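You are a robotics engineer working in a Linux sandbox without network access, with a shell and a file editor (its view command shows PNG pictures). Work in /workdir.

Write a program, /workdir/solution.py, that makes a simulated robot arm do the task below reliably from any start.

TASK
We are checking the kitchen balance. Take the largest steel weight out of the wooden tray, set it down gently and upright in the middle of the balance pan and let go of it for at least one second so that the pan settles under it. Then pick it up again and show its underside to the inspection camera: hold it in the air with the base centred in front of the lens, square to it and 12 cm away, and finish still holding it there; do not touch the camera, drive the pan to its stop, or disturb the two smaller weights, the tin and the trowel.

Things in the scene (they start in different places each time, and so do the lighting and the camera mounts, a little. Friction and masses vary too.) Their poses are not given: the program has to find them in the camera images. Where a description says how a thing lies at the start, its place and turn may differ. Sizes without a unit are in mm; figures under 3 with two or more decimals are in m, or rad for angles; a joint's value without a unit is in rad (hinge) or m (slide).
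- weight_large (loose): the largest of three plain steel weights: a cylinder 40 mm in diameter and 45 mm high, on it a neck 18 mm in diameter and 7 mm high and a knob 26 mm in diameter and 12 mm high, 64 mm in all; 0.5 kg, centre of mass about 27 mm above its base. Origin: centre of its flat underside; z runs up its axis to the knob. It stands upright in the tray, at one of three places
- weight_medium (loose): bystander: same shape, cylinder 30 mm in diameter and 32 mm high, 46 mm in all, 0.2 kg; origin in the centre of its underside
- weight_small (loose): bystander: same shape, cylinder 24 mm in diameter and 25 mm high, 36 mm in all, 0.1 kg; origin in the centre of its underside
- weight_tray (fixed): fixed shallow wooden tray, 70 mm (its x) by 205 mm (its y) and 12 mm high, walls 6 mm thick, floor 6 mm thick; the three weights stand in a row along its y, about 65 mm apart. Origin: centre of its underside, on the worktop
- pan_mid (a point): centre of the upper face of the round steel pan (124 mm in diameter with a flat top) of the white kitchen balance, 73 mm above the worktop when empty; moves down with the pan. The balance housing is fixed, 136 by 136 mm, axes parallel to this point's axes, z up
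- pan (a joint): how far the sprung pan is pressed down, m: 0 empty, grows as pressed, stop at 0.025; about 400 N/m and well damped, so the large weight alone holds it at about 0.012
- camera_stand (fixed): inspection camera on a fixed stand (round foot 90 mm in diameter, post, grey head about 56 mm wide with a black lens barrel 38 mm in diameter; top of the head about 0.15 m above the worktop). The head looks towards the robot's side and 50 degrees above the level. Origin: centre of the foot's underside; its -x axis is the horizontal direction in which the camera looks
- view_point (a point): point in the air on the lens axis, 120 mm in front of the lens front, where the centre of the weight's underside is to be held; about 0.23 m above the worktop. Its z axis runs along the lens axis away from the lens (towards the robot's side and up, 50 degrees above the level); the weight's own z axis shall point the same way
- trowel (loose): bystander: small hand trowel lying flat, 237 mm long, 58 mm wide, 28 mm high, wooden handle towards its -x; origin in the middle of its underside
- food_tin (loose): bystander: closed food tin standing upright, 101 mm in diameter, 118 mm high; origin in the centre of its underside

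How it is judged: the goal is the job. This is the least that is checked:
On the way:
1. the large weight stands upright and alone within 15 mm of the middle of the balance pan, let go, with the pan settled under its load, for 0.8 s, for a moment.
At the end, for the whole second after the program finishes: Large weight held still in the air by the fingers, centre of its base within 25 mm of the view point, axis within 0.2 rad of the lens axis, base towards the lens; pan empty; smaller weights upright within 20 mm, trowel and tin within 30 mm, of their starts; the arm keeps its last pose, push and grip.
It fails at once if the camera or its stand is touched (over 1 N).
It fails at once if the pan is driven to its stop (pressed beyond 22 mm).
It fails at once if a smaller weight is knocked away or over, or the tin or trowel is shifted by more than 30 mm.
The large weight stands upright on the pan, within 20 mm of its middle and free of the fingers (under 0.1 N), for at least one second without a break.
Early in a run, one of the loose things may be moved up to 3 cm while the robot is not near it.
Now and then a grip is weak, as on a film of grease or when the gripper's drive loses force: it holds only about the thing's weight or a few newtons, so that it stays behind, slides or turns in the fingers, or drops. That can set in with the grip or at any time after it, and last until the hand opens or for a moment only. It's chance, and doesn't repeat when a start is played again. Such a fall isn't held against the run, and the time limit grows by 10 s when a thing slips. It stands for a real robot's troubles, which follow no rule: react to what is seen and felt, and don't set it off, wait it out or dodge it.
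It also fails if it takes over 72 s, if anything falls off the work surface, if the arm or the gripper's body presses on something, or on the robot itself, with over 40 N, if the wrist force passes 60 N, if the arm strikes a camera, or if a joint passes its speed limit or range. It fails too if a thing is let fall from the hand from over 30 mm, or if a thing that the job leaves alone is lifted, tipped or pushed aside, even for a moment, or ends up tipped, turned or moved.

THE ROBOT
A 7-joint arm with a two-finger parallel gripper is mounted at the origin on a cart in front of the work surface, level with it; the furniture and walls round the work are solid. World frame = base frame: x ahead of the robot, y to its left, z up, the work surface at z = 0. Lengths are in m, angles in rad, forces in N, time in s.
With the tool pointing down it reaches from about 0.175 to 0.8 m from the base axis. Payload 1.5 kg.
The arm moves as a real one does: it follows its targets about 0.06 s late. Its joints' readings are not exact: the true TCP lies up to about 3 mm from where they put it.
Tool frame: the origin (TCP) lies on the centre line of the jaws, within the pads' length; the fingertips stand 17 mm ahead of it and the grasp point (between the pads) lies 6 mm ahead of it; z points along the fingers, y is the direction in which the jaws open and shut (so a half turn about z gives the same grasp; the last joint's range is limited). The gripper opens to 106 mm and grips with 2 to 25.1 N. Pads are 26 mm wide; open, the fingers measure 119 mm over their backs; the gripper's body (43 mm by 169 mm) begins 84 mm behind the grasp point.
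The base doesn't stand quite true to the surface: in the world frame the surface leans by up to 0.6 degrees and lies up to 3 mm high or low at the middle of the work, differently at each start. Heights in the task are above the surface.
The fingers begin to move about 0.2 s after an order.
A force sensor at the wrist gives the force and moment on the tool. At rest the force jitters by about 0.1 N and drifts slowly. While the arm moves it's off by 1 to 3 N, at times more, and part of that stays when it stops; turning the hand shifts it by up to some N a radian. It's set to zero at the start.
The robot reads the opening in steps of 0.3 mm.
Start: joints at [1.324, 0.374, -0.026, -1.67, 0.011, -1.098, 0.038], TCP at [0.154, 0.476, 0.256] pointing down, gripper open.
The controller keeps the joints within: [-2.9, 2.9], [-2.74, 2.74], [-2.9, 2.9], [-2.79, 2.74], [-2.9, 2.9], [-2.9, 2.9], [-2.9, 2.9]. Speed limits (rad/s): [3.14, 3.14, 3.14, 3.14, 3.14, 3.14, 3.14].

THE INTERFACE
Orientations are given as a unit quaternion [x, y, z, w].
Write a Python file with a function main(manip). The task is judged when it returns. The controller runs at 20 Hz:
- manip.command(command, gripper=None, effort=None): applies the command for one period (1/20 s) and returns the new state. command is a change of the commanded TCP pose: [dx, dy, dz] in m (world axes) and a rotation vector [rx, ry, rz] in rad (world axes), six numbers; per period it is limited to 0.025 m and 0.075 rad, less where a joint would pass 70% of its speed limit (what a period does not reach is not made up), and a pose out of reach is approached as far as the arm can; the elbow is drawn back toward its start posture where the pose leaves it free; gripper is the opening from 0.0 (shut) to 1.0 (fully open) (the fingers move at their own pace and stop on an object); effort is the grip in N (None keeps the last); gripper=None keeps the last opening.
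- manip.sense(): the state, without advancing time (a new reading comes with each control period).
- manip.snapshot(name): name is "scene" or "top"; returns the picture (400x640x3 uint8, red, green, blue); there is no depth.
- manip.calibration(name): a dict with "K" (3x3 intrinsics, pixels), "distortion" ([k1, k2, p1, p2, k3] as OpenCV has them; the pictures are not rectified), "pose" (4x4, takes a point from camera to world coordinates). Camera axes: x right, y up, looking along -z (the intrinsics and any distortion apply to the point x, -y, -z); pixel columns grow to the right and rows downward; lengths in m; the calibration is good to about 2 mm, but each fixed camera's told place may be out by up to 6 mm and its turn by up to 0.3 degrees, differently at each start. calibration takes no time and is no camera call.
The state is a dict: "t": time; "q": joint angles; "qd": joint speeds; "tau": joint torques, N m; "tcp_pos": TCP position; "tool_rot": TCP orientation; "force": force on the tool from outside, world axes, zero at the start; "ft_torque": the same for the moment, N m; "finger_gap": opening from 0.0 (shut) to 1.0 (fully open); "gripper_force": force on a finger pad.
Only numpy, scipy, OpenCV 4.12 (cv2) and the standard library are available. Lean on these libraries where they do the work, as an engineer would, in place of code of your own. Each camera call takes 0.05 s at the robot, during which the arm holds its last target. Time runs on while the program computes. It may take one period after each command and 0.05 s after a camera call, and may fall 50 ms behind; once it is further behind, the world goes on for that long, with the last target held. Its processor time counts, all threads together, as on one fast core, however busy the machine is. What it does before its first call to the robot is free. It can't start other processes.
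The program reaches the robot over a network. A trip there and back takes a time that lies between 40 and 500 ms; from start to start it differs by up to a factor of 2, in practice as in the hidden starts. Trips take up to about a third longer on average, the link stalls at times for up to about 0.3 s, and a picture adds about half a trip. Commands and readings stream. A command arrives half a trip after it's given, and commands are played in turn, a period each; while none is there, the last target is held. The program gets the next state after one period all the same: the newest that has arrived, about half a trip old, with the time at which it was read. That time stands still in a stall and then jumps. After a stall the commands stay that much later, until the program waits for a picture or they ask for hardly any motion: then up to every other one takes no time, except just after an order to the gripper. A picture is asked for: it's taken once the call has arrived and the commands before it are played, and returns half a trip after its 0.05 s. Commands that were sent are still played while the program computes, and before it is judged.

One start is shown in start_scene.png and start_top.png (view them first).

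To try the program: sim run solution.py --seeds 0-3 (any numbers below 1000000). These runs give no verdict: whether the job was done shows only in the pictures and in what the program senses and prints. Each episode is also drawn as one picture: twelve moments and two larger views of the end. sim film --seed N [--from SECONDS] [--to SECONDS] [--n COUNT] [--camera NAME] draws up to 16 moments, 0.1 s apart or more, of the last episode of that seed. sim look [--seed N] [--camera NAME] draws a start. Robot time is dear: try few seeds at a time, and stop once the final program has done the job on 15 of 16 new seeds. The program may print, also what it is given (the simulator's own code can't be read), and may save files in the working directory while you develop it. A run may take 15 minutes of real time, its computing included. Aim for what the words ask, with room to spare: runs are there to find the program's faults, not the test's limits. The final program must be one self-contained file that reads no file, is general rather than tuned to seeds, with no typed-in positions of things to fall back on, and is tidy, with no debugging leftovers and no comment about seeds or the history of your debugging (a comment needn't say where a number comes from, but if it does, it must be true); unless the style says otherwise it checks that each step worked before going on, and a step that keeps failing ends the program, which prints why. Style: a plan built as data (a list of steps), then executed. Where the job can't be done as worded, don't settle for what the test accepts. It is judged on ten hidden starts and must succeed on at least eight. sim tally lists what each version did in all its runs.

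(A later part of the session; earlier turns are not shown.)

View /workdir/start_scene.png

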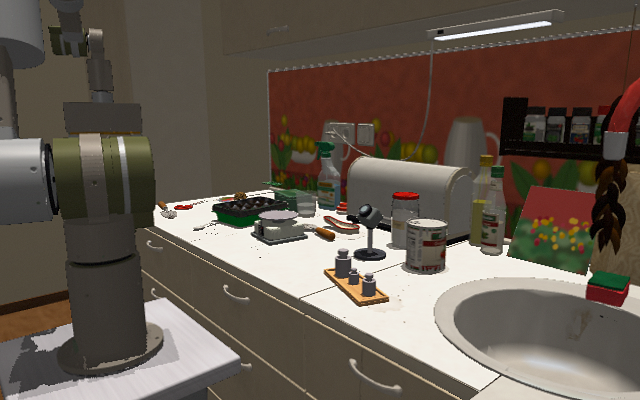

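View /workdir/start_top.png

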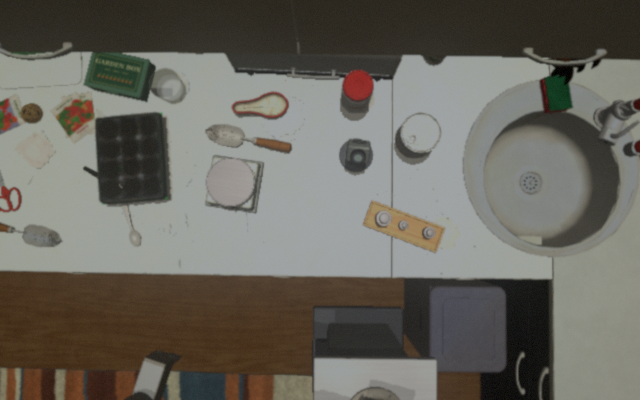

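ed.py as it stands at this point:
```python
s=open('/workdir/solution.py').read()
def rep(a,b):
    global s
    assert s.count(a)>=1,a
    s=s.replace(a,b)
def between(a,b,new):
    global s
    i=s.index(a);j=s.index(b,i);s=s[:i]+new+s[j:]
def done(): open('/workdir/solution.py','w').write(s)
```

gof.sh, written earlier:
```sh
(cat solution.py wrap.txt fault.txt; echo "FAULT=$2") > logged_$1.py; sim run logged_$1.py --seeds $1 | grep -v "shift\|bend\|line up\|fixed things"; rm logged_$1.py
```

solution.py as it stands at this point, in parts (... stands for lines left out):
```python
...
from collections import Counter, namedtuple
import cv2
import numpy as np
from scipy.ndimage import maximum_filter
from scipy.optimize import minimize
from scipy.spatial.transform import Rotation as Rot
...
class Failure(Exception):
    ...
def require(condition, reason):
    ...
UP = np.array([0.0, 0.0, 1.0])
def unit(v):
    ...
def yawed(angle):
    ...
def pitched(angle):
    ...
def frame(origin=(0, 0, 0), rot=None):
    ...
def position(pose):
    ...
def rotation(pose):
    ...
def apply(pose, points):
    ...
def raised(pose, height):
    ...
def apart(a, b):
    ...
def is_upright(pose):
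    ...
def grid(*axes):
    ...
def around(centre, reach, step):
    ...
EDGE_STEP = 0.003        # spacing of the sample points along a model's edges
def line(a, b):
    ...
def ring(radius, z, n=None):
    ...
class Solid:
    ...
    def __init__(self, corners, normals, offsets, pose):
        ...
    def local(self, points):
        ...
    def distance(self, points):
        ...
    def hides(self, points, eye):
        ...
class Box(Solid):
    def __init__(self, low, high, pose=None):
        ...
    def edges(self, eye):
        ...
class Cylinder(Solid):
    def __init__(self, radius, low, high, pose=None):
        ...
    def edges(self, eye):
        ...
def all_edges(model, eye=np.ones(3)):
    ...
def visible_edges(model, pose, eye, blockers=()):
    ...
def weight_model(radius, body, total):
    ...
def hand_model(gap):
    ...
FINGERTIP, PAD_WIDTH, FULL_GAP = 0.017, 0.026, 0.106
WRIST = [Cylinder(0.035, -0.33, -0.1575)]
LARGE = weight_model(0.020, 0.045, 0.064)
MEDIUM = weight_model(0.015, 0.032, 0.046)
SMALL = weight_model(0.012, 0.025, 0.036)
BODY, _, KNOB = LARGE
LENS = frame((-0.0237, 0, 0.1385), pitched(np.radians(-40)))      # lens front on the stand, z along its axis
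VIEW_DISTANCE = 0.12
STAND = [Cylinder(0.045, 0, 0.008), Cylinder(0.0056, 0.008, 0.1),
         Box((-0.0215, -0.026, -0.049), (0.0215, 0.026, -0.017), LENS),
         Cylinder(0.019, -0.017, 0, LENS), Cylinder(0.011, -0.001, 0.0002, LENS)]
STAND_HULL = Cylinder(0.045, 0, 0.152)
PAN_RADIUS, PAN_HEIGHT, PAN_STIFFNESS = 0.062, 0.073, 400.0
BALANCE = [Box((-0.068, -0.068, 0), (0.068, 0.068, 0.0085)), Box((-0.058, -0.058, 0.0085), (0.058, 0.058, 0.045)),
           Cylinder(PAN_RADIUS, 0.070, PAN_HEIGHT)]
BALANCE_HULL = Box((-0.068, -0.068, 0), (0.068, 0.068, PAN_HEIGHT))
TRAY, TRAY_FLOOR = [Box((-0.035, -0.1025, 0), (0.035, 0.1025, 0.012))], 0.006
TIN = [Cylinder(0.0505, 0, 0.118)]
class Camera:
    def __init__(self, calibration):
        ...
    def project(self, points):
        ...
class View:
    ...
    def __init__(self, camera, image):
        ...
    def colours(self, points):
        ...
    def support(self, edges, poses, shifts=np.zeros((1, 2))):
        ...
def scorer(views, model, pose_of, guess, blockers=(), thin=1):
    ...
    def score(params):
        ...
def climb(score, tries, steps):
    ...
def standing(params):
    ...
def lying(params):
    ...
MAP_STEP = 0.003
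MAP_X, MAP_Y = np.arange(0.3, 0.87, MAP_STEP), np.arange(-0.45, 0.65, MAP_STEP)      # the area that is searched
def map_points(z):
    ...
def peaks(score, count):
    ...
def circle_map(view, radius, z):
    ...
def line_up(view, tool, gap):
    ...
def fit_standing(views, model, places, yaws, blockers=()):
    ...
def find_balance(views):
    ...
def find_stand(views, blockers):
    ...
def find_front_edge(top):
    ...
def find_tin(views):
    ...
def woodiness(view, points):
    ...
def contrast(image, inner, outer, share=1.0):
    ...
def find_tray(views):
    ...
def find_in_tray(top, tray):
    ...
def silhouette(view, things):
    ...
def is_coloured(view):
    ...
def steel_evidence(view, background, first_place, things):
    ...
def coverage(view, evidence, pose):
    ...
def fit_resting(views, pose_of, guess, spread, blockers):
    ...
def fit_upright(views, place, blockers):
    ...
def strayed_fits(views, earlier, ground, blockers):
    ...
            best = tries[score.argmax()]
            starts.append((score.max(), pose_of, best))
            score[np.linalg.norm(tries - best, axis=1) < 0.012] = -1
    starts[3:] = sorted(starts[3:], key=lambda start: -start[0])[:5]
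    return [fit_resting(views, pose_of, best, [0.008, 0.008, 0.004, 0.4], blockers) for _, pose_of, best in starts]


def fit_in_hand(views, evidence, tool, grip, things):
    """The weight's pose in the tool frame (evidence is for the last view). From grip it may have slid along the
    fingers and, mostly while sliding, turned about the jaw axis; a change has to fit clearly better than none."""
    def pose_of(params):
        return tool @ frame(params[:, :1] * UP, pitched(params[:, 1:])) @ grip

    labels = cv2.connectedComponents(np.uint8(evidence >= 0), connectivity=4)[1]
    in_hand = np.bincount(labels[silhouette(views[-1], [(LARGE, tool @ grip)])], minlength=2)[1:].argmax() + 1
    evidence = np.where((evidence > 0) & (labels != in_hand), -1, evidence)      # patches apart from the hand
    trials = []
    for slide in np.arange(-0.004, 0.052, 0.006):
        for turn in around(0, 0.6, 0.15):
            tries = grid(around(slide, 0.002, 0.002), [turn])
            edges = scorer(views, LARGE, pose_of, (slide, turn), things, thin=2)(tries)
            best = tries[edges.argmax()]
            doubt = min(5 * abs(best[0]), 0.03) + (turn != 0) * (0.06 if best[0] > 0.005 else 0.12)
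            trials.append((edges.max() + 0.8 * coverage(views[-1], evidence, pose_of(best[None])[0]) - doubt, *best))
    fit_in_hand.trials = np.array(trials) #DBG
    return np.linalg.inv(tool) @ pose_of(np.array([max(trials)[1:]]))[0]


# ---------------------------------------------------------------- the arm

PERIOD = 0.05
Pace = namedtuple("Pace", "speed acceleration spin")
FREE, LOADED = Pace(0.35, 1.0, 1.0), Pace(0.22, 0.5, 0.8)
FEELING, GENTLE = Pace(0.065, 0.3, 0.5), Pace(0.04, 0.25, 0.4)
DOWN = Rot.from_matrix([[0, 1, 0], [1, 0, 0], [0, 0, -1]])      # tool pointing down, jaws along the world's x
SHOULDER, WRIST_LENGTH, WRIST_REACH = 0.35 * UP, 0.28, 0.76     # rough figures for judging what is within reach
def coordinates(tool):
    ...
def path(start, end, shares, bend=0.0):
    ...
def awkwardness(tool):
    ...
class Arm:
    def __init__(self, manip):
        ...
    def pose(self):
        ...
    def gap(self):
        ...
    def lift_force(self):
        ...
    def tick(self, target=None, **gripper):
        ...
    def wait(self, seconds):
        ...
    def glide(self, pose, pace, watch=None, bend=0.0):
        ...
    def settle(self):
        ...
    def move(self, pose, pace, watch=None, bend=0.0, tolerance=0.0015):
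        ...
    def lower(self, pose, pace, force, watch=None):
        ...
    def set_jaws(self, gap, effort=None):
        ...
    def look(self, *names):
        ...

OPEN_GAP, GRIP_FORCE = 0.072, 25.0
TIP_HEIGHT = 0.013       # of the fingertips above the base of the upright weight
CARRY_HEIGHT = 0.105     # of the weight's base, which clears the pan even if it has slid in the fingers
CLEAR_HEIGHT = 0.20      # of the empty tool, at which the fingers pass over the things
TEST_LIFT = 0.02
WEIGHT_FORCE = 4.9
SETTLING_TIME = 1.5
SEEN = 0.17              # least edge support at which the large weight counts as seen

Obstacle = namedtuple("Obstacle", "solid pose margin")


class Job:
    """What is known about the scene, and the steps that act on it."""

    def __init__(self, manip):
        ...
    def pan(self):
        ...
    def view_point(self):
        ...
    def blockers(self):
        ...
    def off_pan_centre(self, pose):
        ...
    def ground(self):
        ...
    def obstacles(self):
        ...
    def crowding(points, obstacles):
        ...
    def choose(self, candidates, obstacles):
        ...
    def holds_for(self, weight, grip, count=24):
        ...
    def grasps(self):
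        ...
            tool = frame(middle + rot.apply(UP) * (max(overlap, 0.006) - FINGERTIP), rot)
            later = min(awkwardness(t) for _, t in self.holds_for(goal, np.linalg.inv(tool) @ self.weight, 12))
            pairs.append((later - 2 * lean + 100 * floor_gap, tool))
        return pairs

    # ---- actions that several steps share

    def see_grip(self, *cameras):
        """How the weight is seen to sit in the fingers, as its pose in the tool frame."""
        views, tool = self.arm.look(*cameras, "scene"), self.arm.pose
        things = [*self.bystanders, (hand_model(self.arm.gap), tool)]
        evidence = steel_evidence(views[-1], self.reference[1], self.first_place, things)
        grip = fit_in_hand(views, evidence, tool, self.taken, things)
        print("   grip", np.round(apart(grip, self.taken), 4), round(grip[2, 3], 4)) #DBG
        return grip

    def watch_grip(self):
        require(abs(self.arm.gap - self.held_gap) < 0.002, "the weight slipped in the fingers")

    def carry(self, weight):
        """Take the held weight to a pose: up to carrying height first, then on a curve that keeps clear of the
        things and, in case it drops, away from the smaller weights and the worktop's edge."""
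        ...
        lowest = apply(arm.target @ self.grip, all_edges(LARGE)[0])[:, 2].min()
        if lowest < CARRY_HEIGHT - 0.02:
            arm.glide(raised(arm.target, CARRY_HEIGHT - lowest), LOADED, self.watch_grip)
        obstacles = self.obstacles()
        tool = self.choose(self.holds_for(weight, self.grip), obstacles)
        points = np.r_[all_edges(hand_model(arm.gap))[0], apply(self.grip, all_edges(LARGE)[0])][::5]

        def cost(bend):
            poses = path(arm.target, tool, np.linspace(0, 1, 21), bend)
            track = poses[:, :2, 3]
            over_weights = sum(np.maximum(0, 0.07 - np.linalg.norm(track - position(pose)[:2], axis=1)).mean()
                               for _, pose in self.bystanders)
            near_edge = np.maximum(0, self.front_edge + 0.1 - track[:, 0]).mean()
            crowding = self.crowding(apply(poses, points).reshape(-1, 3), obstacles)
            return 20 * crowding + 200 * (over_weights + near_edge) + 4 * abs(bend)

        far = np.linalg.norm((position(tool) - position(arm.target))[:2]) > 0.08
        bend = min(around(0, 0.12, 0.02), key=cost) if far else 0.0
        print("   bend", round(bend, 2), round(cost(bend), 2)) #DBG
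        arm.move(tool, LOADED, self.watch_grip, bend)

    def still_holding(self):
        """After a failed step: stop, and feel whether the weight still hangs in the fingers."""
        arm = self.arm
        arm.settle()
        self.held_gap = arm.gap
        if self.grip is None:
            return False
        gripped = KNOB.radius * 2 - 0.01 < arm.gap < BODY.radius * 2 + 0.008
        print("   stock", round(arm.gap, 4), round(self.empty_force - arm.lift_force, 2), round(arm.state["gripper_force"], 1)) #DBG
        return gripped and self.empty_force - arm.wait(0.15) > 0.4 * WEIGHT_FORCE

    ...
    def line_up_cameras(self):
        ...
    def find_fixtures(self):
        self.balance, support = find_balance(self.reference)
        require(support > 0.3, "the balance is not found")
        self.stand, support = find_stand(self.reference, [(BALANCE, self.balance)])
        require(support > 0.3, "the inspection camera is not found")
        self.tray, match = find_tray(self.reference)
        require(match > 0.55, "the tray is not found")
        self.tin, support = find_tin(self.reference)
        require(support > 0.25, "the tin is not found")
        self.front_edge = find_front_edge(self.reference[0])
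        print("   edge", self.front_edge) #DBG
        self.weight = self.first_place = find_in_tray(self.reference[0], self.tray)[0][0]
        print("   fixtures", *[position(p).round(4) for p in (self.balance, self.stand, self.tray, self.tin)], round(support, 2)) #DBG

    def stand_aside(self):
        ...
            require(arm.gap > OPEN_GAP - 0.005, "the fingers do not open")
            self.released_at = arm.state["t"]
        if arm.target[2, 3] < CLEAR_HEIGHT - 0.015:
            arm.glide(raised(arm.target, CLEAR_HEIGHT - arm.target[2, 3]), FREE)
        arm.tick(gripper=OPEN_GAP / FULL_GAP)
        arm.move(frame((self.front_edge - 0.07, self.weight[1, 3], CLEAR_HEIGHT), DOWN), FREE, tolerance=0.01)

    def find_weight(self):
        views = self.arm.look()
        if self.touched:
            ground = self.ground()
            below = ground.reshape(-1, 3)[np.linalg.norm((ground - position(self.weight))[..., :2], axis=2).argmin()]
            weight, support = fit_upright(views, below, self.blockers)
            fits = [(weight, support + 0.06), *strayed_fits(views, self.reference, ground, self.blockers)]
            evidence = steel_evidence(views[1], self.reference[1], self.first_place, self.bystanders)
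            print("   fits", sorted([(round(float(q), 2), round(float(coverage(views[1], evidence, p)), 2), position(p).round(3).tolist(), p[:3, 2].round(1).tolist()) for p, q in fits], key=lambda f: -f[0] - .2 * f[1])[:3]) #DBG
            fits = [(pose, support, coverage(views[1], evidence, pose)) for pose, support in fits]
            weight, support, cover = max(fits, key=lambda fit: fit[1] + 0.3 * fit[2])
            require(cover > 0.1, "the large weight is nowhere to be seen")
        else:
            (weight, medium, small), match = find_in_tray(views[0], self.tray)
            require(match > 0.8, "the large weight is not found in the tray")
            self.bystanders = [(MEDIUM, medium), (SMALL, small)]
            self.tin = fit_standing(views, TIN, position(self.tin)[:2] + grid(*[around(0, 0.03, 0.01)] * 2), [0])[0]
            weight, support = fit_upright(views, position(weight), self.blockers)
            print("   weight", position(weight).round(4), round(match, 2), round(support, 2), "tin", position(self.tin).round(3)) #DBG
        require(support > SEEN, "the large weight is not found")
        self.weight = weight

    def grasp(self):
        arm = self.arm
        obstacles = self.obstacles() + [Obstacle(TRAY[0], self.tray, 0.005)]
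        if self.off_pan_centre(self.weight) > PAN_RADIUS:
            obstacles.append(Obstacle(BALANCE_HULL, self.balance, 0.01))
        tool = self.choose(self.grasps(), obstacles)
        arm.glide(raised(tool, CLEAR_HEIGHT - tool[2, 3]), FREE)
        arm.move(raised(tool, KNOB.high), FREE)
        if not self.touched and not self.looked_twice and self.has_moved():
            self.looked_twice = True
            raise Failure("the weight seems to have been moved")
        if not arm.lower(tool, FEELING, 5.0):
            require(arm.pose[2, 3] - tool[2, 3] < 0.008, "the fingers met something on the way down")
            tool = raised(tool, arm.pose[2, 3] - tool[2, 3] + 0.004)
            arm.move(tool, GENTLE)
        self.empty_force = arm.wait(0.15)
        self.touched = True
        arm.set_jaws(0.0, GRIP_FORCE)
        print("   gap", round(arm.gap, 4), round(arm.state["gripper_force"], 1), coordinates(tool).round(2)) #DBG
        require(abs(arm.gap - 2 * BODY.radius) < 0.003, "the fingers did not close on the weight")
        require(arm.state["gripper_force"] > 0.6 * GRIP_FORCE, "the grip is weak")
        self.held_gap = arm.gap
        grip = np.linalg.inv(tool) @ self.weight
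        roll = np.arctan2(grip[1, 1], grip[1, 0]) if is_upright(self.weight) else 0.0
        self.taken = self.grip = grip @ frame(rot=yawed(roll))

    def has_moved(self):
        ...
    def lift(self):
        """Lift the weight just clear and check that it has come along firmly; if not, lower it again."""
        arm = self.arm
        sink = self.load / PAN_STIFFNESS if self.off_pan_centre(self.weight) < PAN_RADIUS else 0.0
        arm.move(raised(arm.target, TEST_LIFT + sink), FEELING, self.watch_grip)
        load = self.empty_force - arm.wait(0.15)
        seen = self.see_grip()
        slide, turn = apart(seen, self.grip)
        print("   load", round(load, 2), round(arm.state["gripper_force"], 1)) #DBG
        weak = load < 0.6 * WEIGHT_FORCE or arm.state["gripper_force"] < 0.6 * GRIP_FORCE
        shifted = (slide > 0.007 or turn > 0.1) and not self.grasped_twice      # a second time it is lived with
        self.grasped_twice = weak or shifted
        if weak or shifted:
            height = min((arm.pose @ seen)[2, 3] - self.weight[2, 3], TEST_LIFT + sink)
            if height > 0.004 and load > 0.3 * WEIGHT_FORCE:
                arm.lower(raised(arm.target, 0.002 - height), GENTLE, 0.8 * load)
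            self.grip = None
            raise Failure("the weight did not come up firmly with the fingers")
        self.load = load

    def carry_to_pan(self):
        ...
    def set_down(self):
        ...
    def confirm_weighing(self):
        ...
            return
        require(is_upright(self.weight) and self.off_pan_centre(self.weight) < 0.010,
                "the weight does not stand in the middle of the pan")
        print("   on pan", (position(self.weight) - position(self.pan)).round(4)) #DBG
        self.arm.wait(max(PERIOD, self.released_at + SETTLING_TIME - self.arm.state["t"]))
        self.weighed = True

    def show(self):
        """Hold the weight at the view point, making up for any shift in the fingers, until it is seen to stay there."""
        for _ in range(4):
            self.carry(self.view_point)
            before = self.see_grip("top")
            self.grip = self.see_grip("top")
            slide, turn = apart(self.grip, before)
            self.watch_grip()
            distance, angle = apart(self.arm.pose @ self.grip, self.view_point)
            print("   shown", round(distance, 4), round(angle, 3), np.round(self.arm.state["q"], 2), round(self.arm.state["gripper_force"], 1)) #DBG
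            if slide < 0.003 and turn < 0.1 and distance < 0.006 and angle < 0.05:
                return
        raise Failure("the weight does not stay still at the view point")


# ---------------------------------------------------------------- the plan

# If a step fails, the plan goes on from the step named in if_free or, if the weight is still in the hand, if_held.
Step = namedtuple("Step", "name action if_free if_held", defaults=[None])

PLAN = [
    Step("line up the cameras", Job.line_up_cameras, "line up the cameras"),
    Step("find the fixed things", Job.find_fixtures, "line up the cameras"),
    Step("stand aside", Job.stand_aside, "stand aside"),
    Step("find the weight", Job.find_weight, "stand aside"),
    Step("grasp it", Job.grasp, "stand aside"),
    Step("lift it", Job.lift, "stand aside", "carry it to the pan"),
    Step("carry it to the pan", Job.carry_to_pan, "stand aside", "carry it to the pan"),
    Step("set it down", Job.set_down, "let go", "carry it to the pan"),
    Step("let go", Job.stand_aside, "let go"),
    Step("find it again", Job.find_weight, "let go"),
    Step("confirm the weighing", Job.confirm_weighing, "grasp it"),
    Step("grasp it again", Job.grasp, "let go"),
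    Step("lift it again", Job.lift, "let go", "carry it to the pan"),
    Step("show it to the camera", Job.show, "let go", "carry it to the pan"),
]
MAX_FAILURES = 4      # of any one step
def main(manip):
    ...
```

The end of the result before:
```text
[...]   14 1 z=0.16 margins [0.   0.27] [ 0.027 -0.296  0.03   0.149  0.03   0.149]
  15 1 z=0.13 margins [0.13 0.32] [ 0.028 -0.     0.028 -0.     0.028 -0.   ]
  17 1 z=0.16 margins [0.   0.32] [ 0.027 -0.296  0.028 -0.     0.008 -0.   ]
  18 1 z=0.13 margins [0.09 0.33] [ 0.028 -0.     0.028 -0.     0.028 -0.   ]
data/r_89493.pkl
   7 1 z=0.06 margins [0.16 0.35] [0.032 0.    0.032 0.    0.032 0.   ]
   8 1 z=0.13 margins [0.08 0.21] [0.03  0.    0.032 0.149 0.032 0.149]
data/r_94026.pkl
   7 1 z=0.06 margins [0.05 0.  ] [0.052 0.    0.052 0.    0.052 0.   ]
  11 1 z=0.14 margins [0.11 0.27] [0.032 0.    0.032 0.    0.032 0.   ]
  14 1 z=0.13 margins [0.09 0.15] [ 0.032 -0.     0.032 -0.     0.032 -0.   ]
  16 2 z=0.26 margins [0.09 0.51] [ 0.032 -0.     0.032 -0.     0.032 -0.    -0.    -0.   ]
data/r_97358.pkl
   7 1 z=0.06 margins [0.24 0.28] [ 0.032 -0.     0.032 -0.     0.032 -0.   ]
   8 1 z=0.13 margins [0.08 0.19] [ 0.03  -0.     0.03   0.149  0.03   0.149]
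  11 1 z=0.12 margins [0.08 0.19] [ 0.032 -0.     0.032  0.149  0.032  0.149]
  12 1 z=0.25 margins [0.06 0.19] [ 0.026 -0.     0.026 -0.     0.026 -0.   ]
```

```bash
cd /workdir; python3 - <<'E'
from ed import *
between("def fit_in_hand(","# ---------------------------------------------------------------- the arm",'''def fit_slide(view, evidence, tool, grip, things):
    """How far the held weight has slid along the fingers from grip; a slide has to fit clearly better than none."""
    def pose_of(slides):
        return tool @ frame(slides * UP) @ grip

    labels = cv2.connectedComponents(np.uint8(evidence >= 0), connectivity=4)[1]
    in_hand = np.bincount(labels[silhouette(view, [(LARGE, tool @ grip)])], minlength=2)[1:].argmax() + 1
    evidence = np.where((evidence > 0) & (labels != in_hand), -1, evidence)      # patches apart from the hand

    def score(slide):
        slides = np.array([[slide]])
        edges = scorer([view], LARGE, pose_of, [slide], things)(slides)[0]
        return edges + 0.8 * coverage(view, evidence, pose_of(slides)[0]) - min(5 * abs(slide), 0.03)

    return max(np.arange(-0.005, 0.05, 0.001), key=score)


''')
between("    def see_grip","    def watch_grip",'''    def see_slide(self):
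        """How far the weight is seen to have slid in the fingers since it was grasped."""
        (view,), tool = self.arm.look("scene"), self.arm.pose
        things = [*self.bystanders, (hand_model(self.arm.gap), tool)]
        evidence = steel_evidence(view, self.reference[1], self.first_place, things)
        print("   slide", round(fit_slide(view, evidence, tool, self.taken, things), 3)) #DBG
        return fit_slide(view, evidence, tool, self.taken, things)

''')
rep("        seen = self.see_grip()\n        slide, turn = apart(seen, self.grip)\n","        slide = self.see_slide()\n")
rep("shifted = (slide > 0.007 or turn > 0.1) and not self.grasped_twice      # a second time it is lived with\n        self.grasped_twice = weak or shifted\n        if weak or shifted:","slid = slide > 0.007 and not self.grasped_twice      # seen twice running, it is left to the later checks\n        self.grasped_twice = slid\n        if weak or slid:")
rep("height = min((arm.pose @ seen)[2, 3] - self.weight[2, 3], TEST_LIFT + sink)","height = TEST_LIFT + sink - max(slide, 0)")
between("    def show(self):","# ---------------------------------------------------------------- the plan",'''    def show(self):
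        """Hold the weight at the view point, making up for a small slide in the fingers, until it is seen to stay
        there. After a long slide it may have turned too, which the pictures do not show, so it is grasped afresh."""
        arm = self.arm
        for _ in range(4):
            self.carry(self.view_point)
            first = self.see_slide()
            arm.wait(0.3)
            slide = self.see_slide()
            self.watch_grip()
            require(slide < 0.01 or arm.state["t"] > LAST_REGRASP, "the weight has slid in the fingers")
            self.grip = raised(self.taken, slide)
            distance, angle = apart(arm.pose @ self.grip, self.view_point)
            print("   shown", round(distance, 4), round(angle, 3), np.round(self.arm.state["q"], 2), round(self.arm.state["gripper_force"], 1)) #DBG
            if abs(slide - first) < 0.0025 and distance < 0.005 and angle < 0.05:
                return
        raise Failure("the weight does not stay still at the view point")


''')
rep("SETTLING_TIME = 1.5\n","SETTLING_TIME = 1.5\nLAST_REGRASP = 50.0      # after this there is no time left to go back to the pan for a fresh grasp\n")
between("    def find_weight(self):","    def grasp(self):",'''    def find_weight(self):
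        views = self.arm.look()
        if not self.touched:
            self.tin = fit_standing(views, TIN, position(self.tin)[:2] + grid(*[around(0, 0.026, 0.013)] * 2), [0])[0]
            (large, medium, small), match = find_in_tray(views[0], self.tray)
            if match > 0.8:
                self.bystanders = [(MEDIUM, medium), (SMALL, small)]
                self.weight, support = fit_upright(views, position(large), self.blockers)
                print("   weight", position(self.weight).round(4), round(match, 2), round(support, 2), "tin", position(self.tin).round(3)) #DBG
                require(support > 0.15, "the large weight is not clearly seen in the tray")
                return
        self.weight = self.search(views)

    def search(self, views):
        """Pose of the weight: preferably below where it was last known, or else wherever it has strayed to."""
        ground = self.ground()
        below = ground.reshape(-1, 3)[np.linalg.norm((ground - position(self.weight))[..., :2], axis=2).argmin()]
        expected, support = fit_upright(views, below, self.blockers)
        fits = [(expected, support + 0.06), *strayed_fits(views, self.reference, ground, self.blockers)]
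        evidence = steel_evidence(views[1], self.reference[1], self.first_place, self.bystanders)
        fits = [(pose, support, coverage(views[1], evidence, pose)) for pose, support in fits]
        print("   fits", sorted([(round(float(q), 2), round(float(c), 2), position(p).round(3).tolist(), p[:3, 2].round(1).tolist()) for p, q, c in fits], key=lambda f: -f[0] - .3 * f[1])[:3]) #DBG
        pose, support, cover = max(fits, key=lambda fit: fit[1] + 0.3 * fit[2])
        require(support > 0.17 and cover > 0.05, "the large weight is nowhere to be seen")
        return pose

''')
between("SEEN = 0.17","\nObstacle","")
rep("        self.weight = self.first_place = find_in_tray(self.reference[0], self.tray)[0][0]\n",'''        (large, medium, small), match = find_in_tray(self.reference[0], self.tray)
        require(match > 0.7, "the large weight is not in the tray")
        self.weight = self.first_place = large
        self.bystanders = [(MEDIUM, medium), (SMALL, small)]
''')
between("        def cost(bend):","    def still_holding",'''        def rate(bend):
            poses = path(arm.target, tool, np.linspace(0, 1, 21), bend)
            track = poses[:, :2, 3]
            over_weights = sum(np.maximum(0, 0.07 - np.linalg.norm(track - position(pose)[:2], axis=1)).mean()
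                               for _, pose in self.bystanders)
            near_edge = np.maximum(0, self.front_edge + 0.1 - track[:, 0]).mean()
            crowding = self.crowding(apply(poses, points).reshape(-1, 3), obstacles)
            return 20 * crowding + 200 * (over_weights + near_edge) + 4 * abs(bend), crowding, bend

        far = np.linalg.norm((position(tool) - position(arm.target))[:2]) > 0.08
        _, crowding, bend = min(map(rate, around(0, 0.14, 0.02) if far else [0.0]))
        print("   bend", round(bend, 2), round(crowding, 2)) #DBG
        require(crowding < 0.85, "there is no clear way for the weight")
        arm.move(tool, LOADED, self.watch_grip, bend)

''')
done()
E
bash gof.sh 32 "('show it to the camera',1.0,0.15,2.0,True)"; bash gof.sh 40 "('carry it to the pan',2.6,99,2.0,True)"; bash gof.sh 41 "('carry it to the pan',2.4,99,2.0,False)"
```

```text
seed 32: stopped at 72.00 s: out of time (72.0 s, 4.8 s of it while the program computed)
  peaks (forces smoothed over 0.04 s; joint_speed as a share of its limit): {'wrist_N': 5.7, 'joint_speed': 0.38}
  printed:
    log 84787
       edge 0.36000000000000004
       fixtures [0.528  0.4377 0.0025] [6.074e-01 2.360e-01 5.000e-04] [ 0.4745 -0.0796  0.0009] [ 0.7157 -0.0689  0.    ] 0.55
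    5.1 stand aside
    8.1 find the weight
       weight [ 0.4564 -0.0208  0.0084] 0.99 0.4 tin [ 0.716 -0.069  0.   ]
    8.5 grasp it
       below 0.31 0.31
       gap 0.0396 25.0 [ 0.46 -0.02  0.04  0.    0.    0.   -1.85]
    13.9 lift it
       slide -0.001
       load 5.24 25.0
    15.1 carry it to the pan
    19.8 set it down
       down -0.0022 5.32
       down 0.0083 2.01
       down 0.0135 -0.14
    23.3 let go
    26.5 find it again
       fits [(0.43, 0.41, [0.526, 0.439, 0.062], [0.0, 0.0, 1.0]), (0.38, 0.4, [0.525, 0.437, 0.062], [0.0, 0.0, 1.0]), (0.35, 0.4, [0.528, 0.441, 0.062], [0.0, 0.0, 1.0])]
    26.9 confirm the weighing
       on pan [-0.0024  0.0011 -0.0139]
    27.5 grasp it again
       gap 0.0396 25.0 [ 0.53  0.44  0.09  0.    0.    0.   -1.21]
    32.8 lift it again
       slide 0.016
       load 4.97 25.0
    35.6 s: 'lift it again' failed: the weight did not come up firmly with the fingers
    35.7 let go
    38.8 find it again
       fits [(0.45, 0.36, [0.525, 0.439, 0.062], [0.0, 0.0, 1.0]), (0.38, 0.37, [0.523, 0.435, 0.063], [0.0, 0.0, 1.0]), (0.35, 0.36, [0.526, 0.44, 0.062], [0.0, 0.0, 1.0])]
    39.2 confirm the weighing
    39.2 grasp it again
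       gap 0.0396 25.0 [ 0.52  0.44  0.09  0.    0.    0.   -1.21]
    44.8 lift it again
       slide -0.003
       load 4.74 25.0
    46.3 show it to the camera
       ## fault on 47.4917
       slide 0.018
       slide 0.019
    49.9 s: 'show it to the camera' failed: the weight has slid in the fingers
       stock 0.0396 4.59 24.7
    50.4 carry it to the pan
    53.0 set it down
       down -0.0175 3.69
       down -0.0085 0.3
    56.0 let go
    59.1 find it again
       fits [(0.41, 0.36, [0.525, 0.438, 0.062], [0.0, 0.0, 1.0]), (0.37, 0.37, [0.521, 0.431, 0.063], [0.0, 0.0, 1.0]), (0.35, 0.37, [0.524, 0.437, 0.062], [0.0, 0.0, 1.0])]
    59.5 confirm the weighing
    59.5 grasp it again
       gap 0.0396 25.0 [ 0.53  0.44  0.09  0.    0.    0.   -1.21]
    65.1 lift it again
       slide 0.019
       load 5.08 25.0
    67.6 s: 'lift it again' failed: the weight did not come up firmly with the fingers
    67.8 let go
    70.9 find it again
       fits [(0.44, 0.39, [0.525, 0.438, 0.062], [0.0, 0.0, 1.0]), (0.38, 0.39, [0.522, 0.433, 0.063], [0.0, 0.0, 1.0]), (0.35, 0.39, [0.525, 0.439, 0.062], [0.0, 0.0, 1.0])]
    71.3 confirm the weighing
    71.3 grasp it again
seed 32 drawn, picture: /workdir/pics/film_39_32.png
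1 run
seed 40: ran (56.43 s, 3.45 s of it while the program computed)
  peaks (forces smoothed over 0.04 s; joint_speed as a share of its limit): {'wrist_N': 5.62, 'joint_speed': 0.41}
  printed:
    log 33677
       edge 0.36300000000000004
       fixtures [0.5114 0.4365 0.0017] [ 0.6792  0.1031 -0.0014] [0.4817 0.0266 0.0024] [ 0.7392 -0.0806 -0.001 ] 0.57
    5.0 stand aside
    7.8 find the weight
       weight [ 0.4661 -0.0355  0.0099] 0.99 0.38 tin [ 0.739 -0.08  -0.001]
    8.1 grasp it
       below 0.25 0.25
       gap 0.0396 25.0 [ 0.47 -0.04  0.04  0.    0.    0.   -1.33]
    13.2 lift it
       slide -0.001
       load 5.12 25.0
    14.4 carry it to the pan
       ## fault on 17.1667
    17.4 s: 'carry it to the pan' failed: the weight slipped in the fingers
       stock 0.0003 0.07 25.0
    18.3 stand aside
    21.4 find the weight
       fits [(0.29, 0.15, [0.524, 0.181, 0.022], [1.0, -0.2, 0.0]), (0.25, 0.28, [0.541, 0.153, 0.02], [0.1, 1.0, 0.0]), (0.23, 0.22, [0.542, 0.153, 0.022], [0.4, 0.9, 0.0])]
    21.7 grasp it
       gap 0.0396 24.9 [0.55 0.18 0.03 0.06 0.29 0.   0.5 ]
    29.4 lift it
       slide 0.002
       load 5.07 24.9
    30.8 carry it to the pan
    35.8 set it down
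       down -0.015 3.65
       down -0.0062 0.01
    38.7 let go
    43.7 find it again
       fits [(0.28, 0.38, [0.512, 0.431, 0.061], [0.0, 0.0, 1.0]), (0.25, 0.37, [0.511, 0.429, 0.062], [0.0, 0.0, 1.0]), (0.22, 0.25, [0.509, 0.418, 0.081], [-0.1, -1.0, 0.0])]
    44.0 confirm the weighing
       on pan [ 0.0001 -0.0054 -0.0135]
    44.6 grasp it again
       gap 0.0396 25.0 [ 0.51  0.43  0.09  0.    0.    0.   -0.82]
    49.4 lift it again
       slide 0.0
       load 5.53 25.0
    50.9 show it to the camera
       slide -0.005
       slide -0.005
       shown 0.0049 0.0 [ 0.84  0.45 -0.59 -2.   -0.24 -0.11 -0.91] 25.0
    54.9 s: the weight has been weighed and is held in front of the lens.
seed 40 drawn, picture: /workdir/pics/film_40_40.png
1 run
seed 41: ran (54.91 s, 3.23 s of it while the program computed)
  peaks (forces smoothed over 0.04 s; joint_speed as a share of its limit): {'wrist_N': 5.82, 'joint_speed': 0.34}
  printed:
    log 78453
       edge 0.36300000000000004
       fixtures [ 0.6417 -0.1064  0.0037] [ 0.7007  0.0802 -0.0012] [ 0.4983  0.227  -0.0021] [ 0.8321 -0.146   0.0015] 0.55
    4.6 stand aside
    7.1 find the weight
       weight [0.4809 0.2936 0.0035] 0.99 0.4 tin [ 0.833 -0.146  0.001]
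    7.5 grasp it
       below 0.28 0.28
       gap 0.0396 25.0 [ 0.48  0.29  0.03  0.    0.    0.   -1.32]
    12.9 lift it
       slide -0.004
       load 4.61 25.0
    14.2 carry it to the pan
       ## fault on 16.75
    17.0 s: 'carry it to the pan' failed: the weight slipped in the fingers
       stock 0.0003 -0.05 0.0
    17.6 stand aside
    20.4 find the weight
       fits [(0.32, 0.27, [0.392, 0.073, 0.021], [1.0, 0.1, 0.0]), (0.31, 0.27, [0.391, 0.074, 0.021], [1.0, 0.1, 0.0]), (0.23, 0.18, [0.413, 0.052, 0.021], [-0.0, 1.0, 0.0])]
    20.7 grasp it
       gap 0.0396 25.0 [ 0.42  0.08  0.03 -0.11  0.79  0.    0.04]
    28.1 lift it
       slide -0.001
       load 5.09 25.0
    29.4 carry it to the pan
    34.1 set it down
       down -0.015 2.83
       down -0.0085 0.26
    37.1 let go
    41.8 find it again
       fits [(0.31, 0.33, [0.643, -0.108, 0.064], [0.0, 0.0, 1.0]), (0.25, 0.3, [0.643, -0.106, 0.064], [0.0, 0.0, 1.0]), (0.16, 0.24, [0.629, -0.133, 0.085], [0.6, 0.8, 0.0])]
    42.1 confirm the weighing
       on pan [ 0.0016 -0.0019 -0.0125]
    42.7 grasp it again
       gap 0.0396 25.0 [ 0.64 -0.11  0.09  0.    0.    0.   -1.65]
    48.2 lift it again
       slide -0.003
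       load 5.15 25.0
    49.6 show it to the camera
       slide -0.004
       slide -0.004
       shown 0.0039 0.0 [ 0.76  0.48 -0.57 -1.94 -0.09 -0.13 -1.07] 25.0
    53.3 s: the weight has been weighed and is held in front of the lens.
seed 41 drawn, picture: /workdir/pics/film_41_41.png
1 run
```

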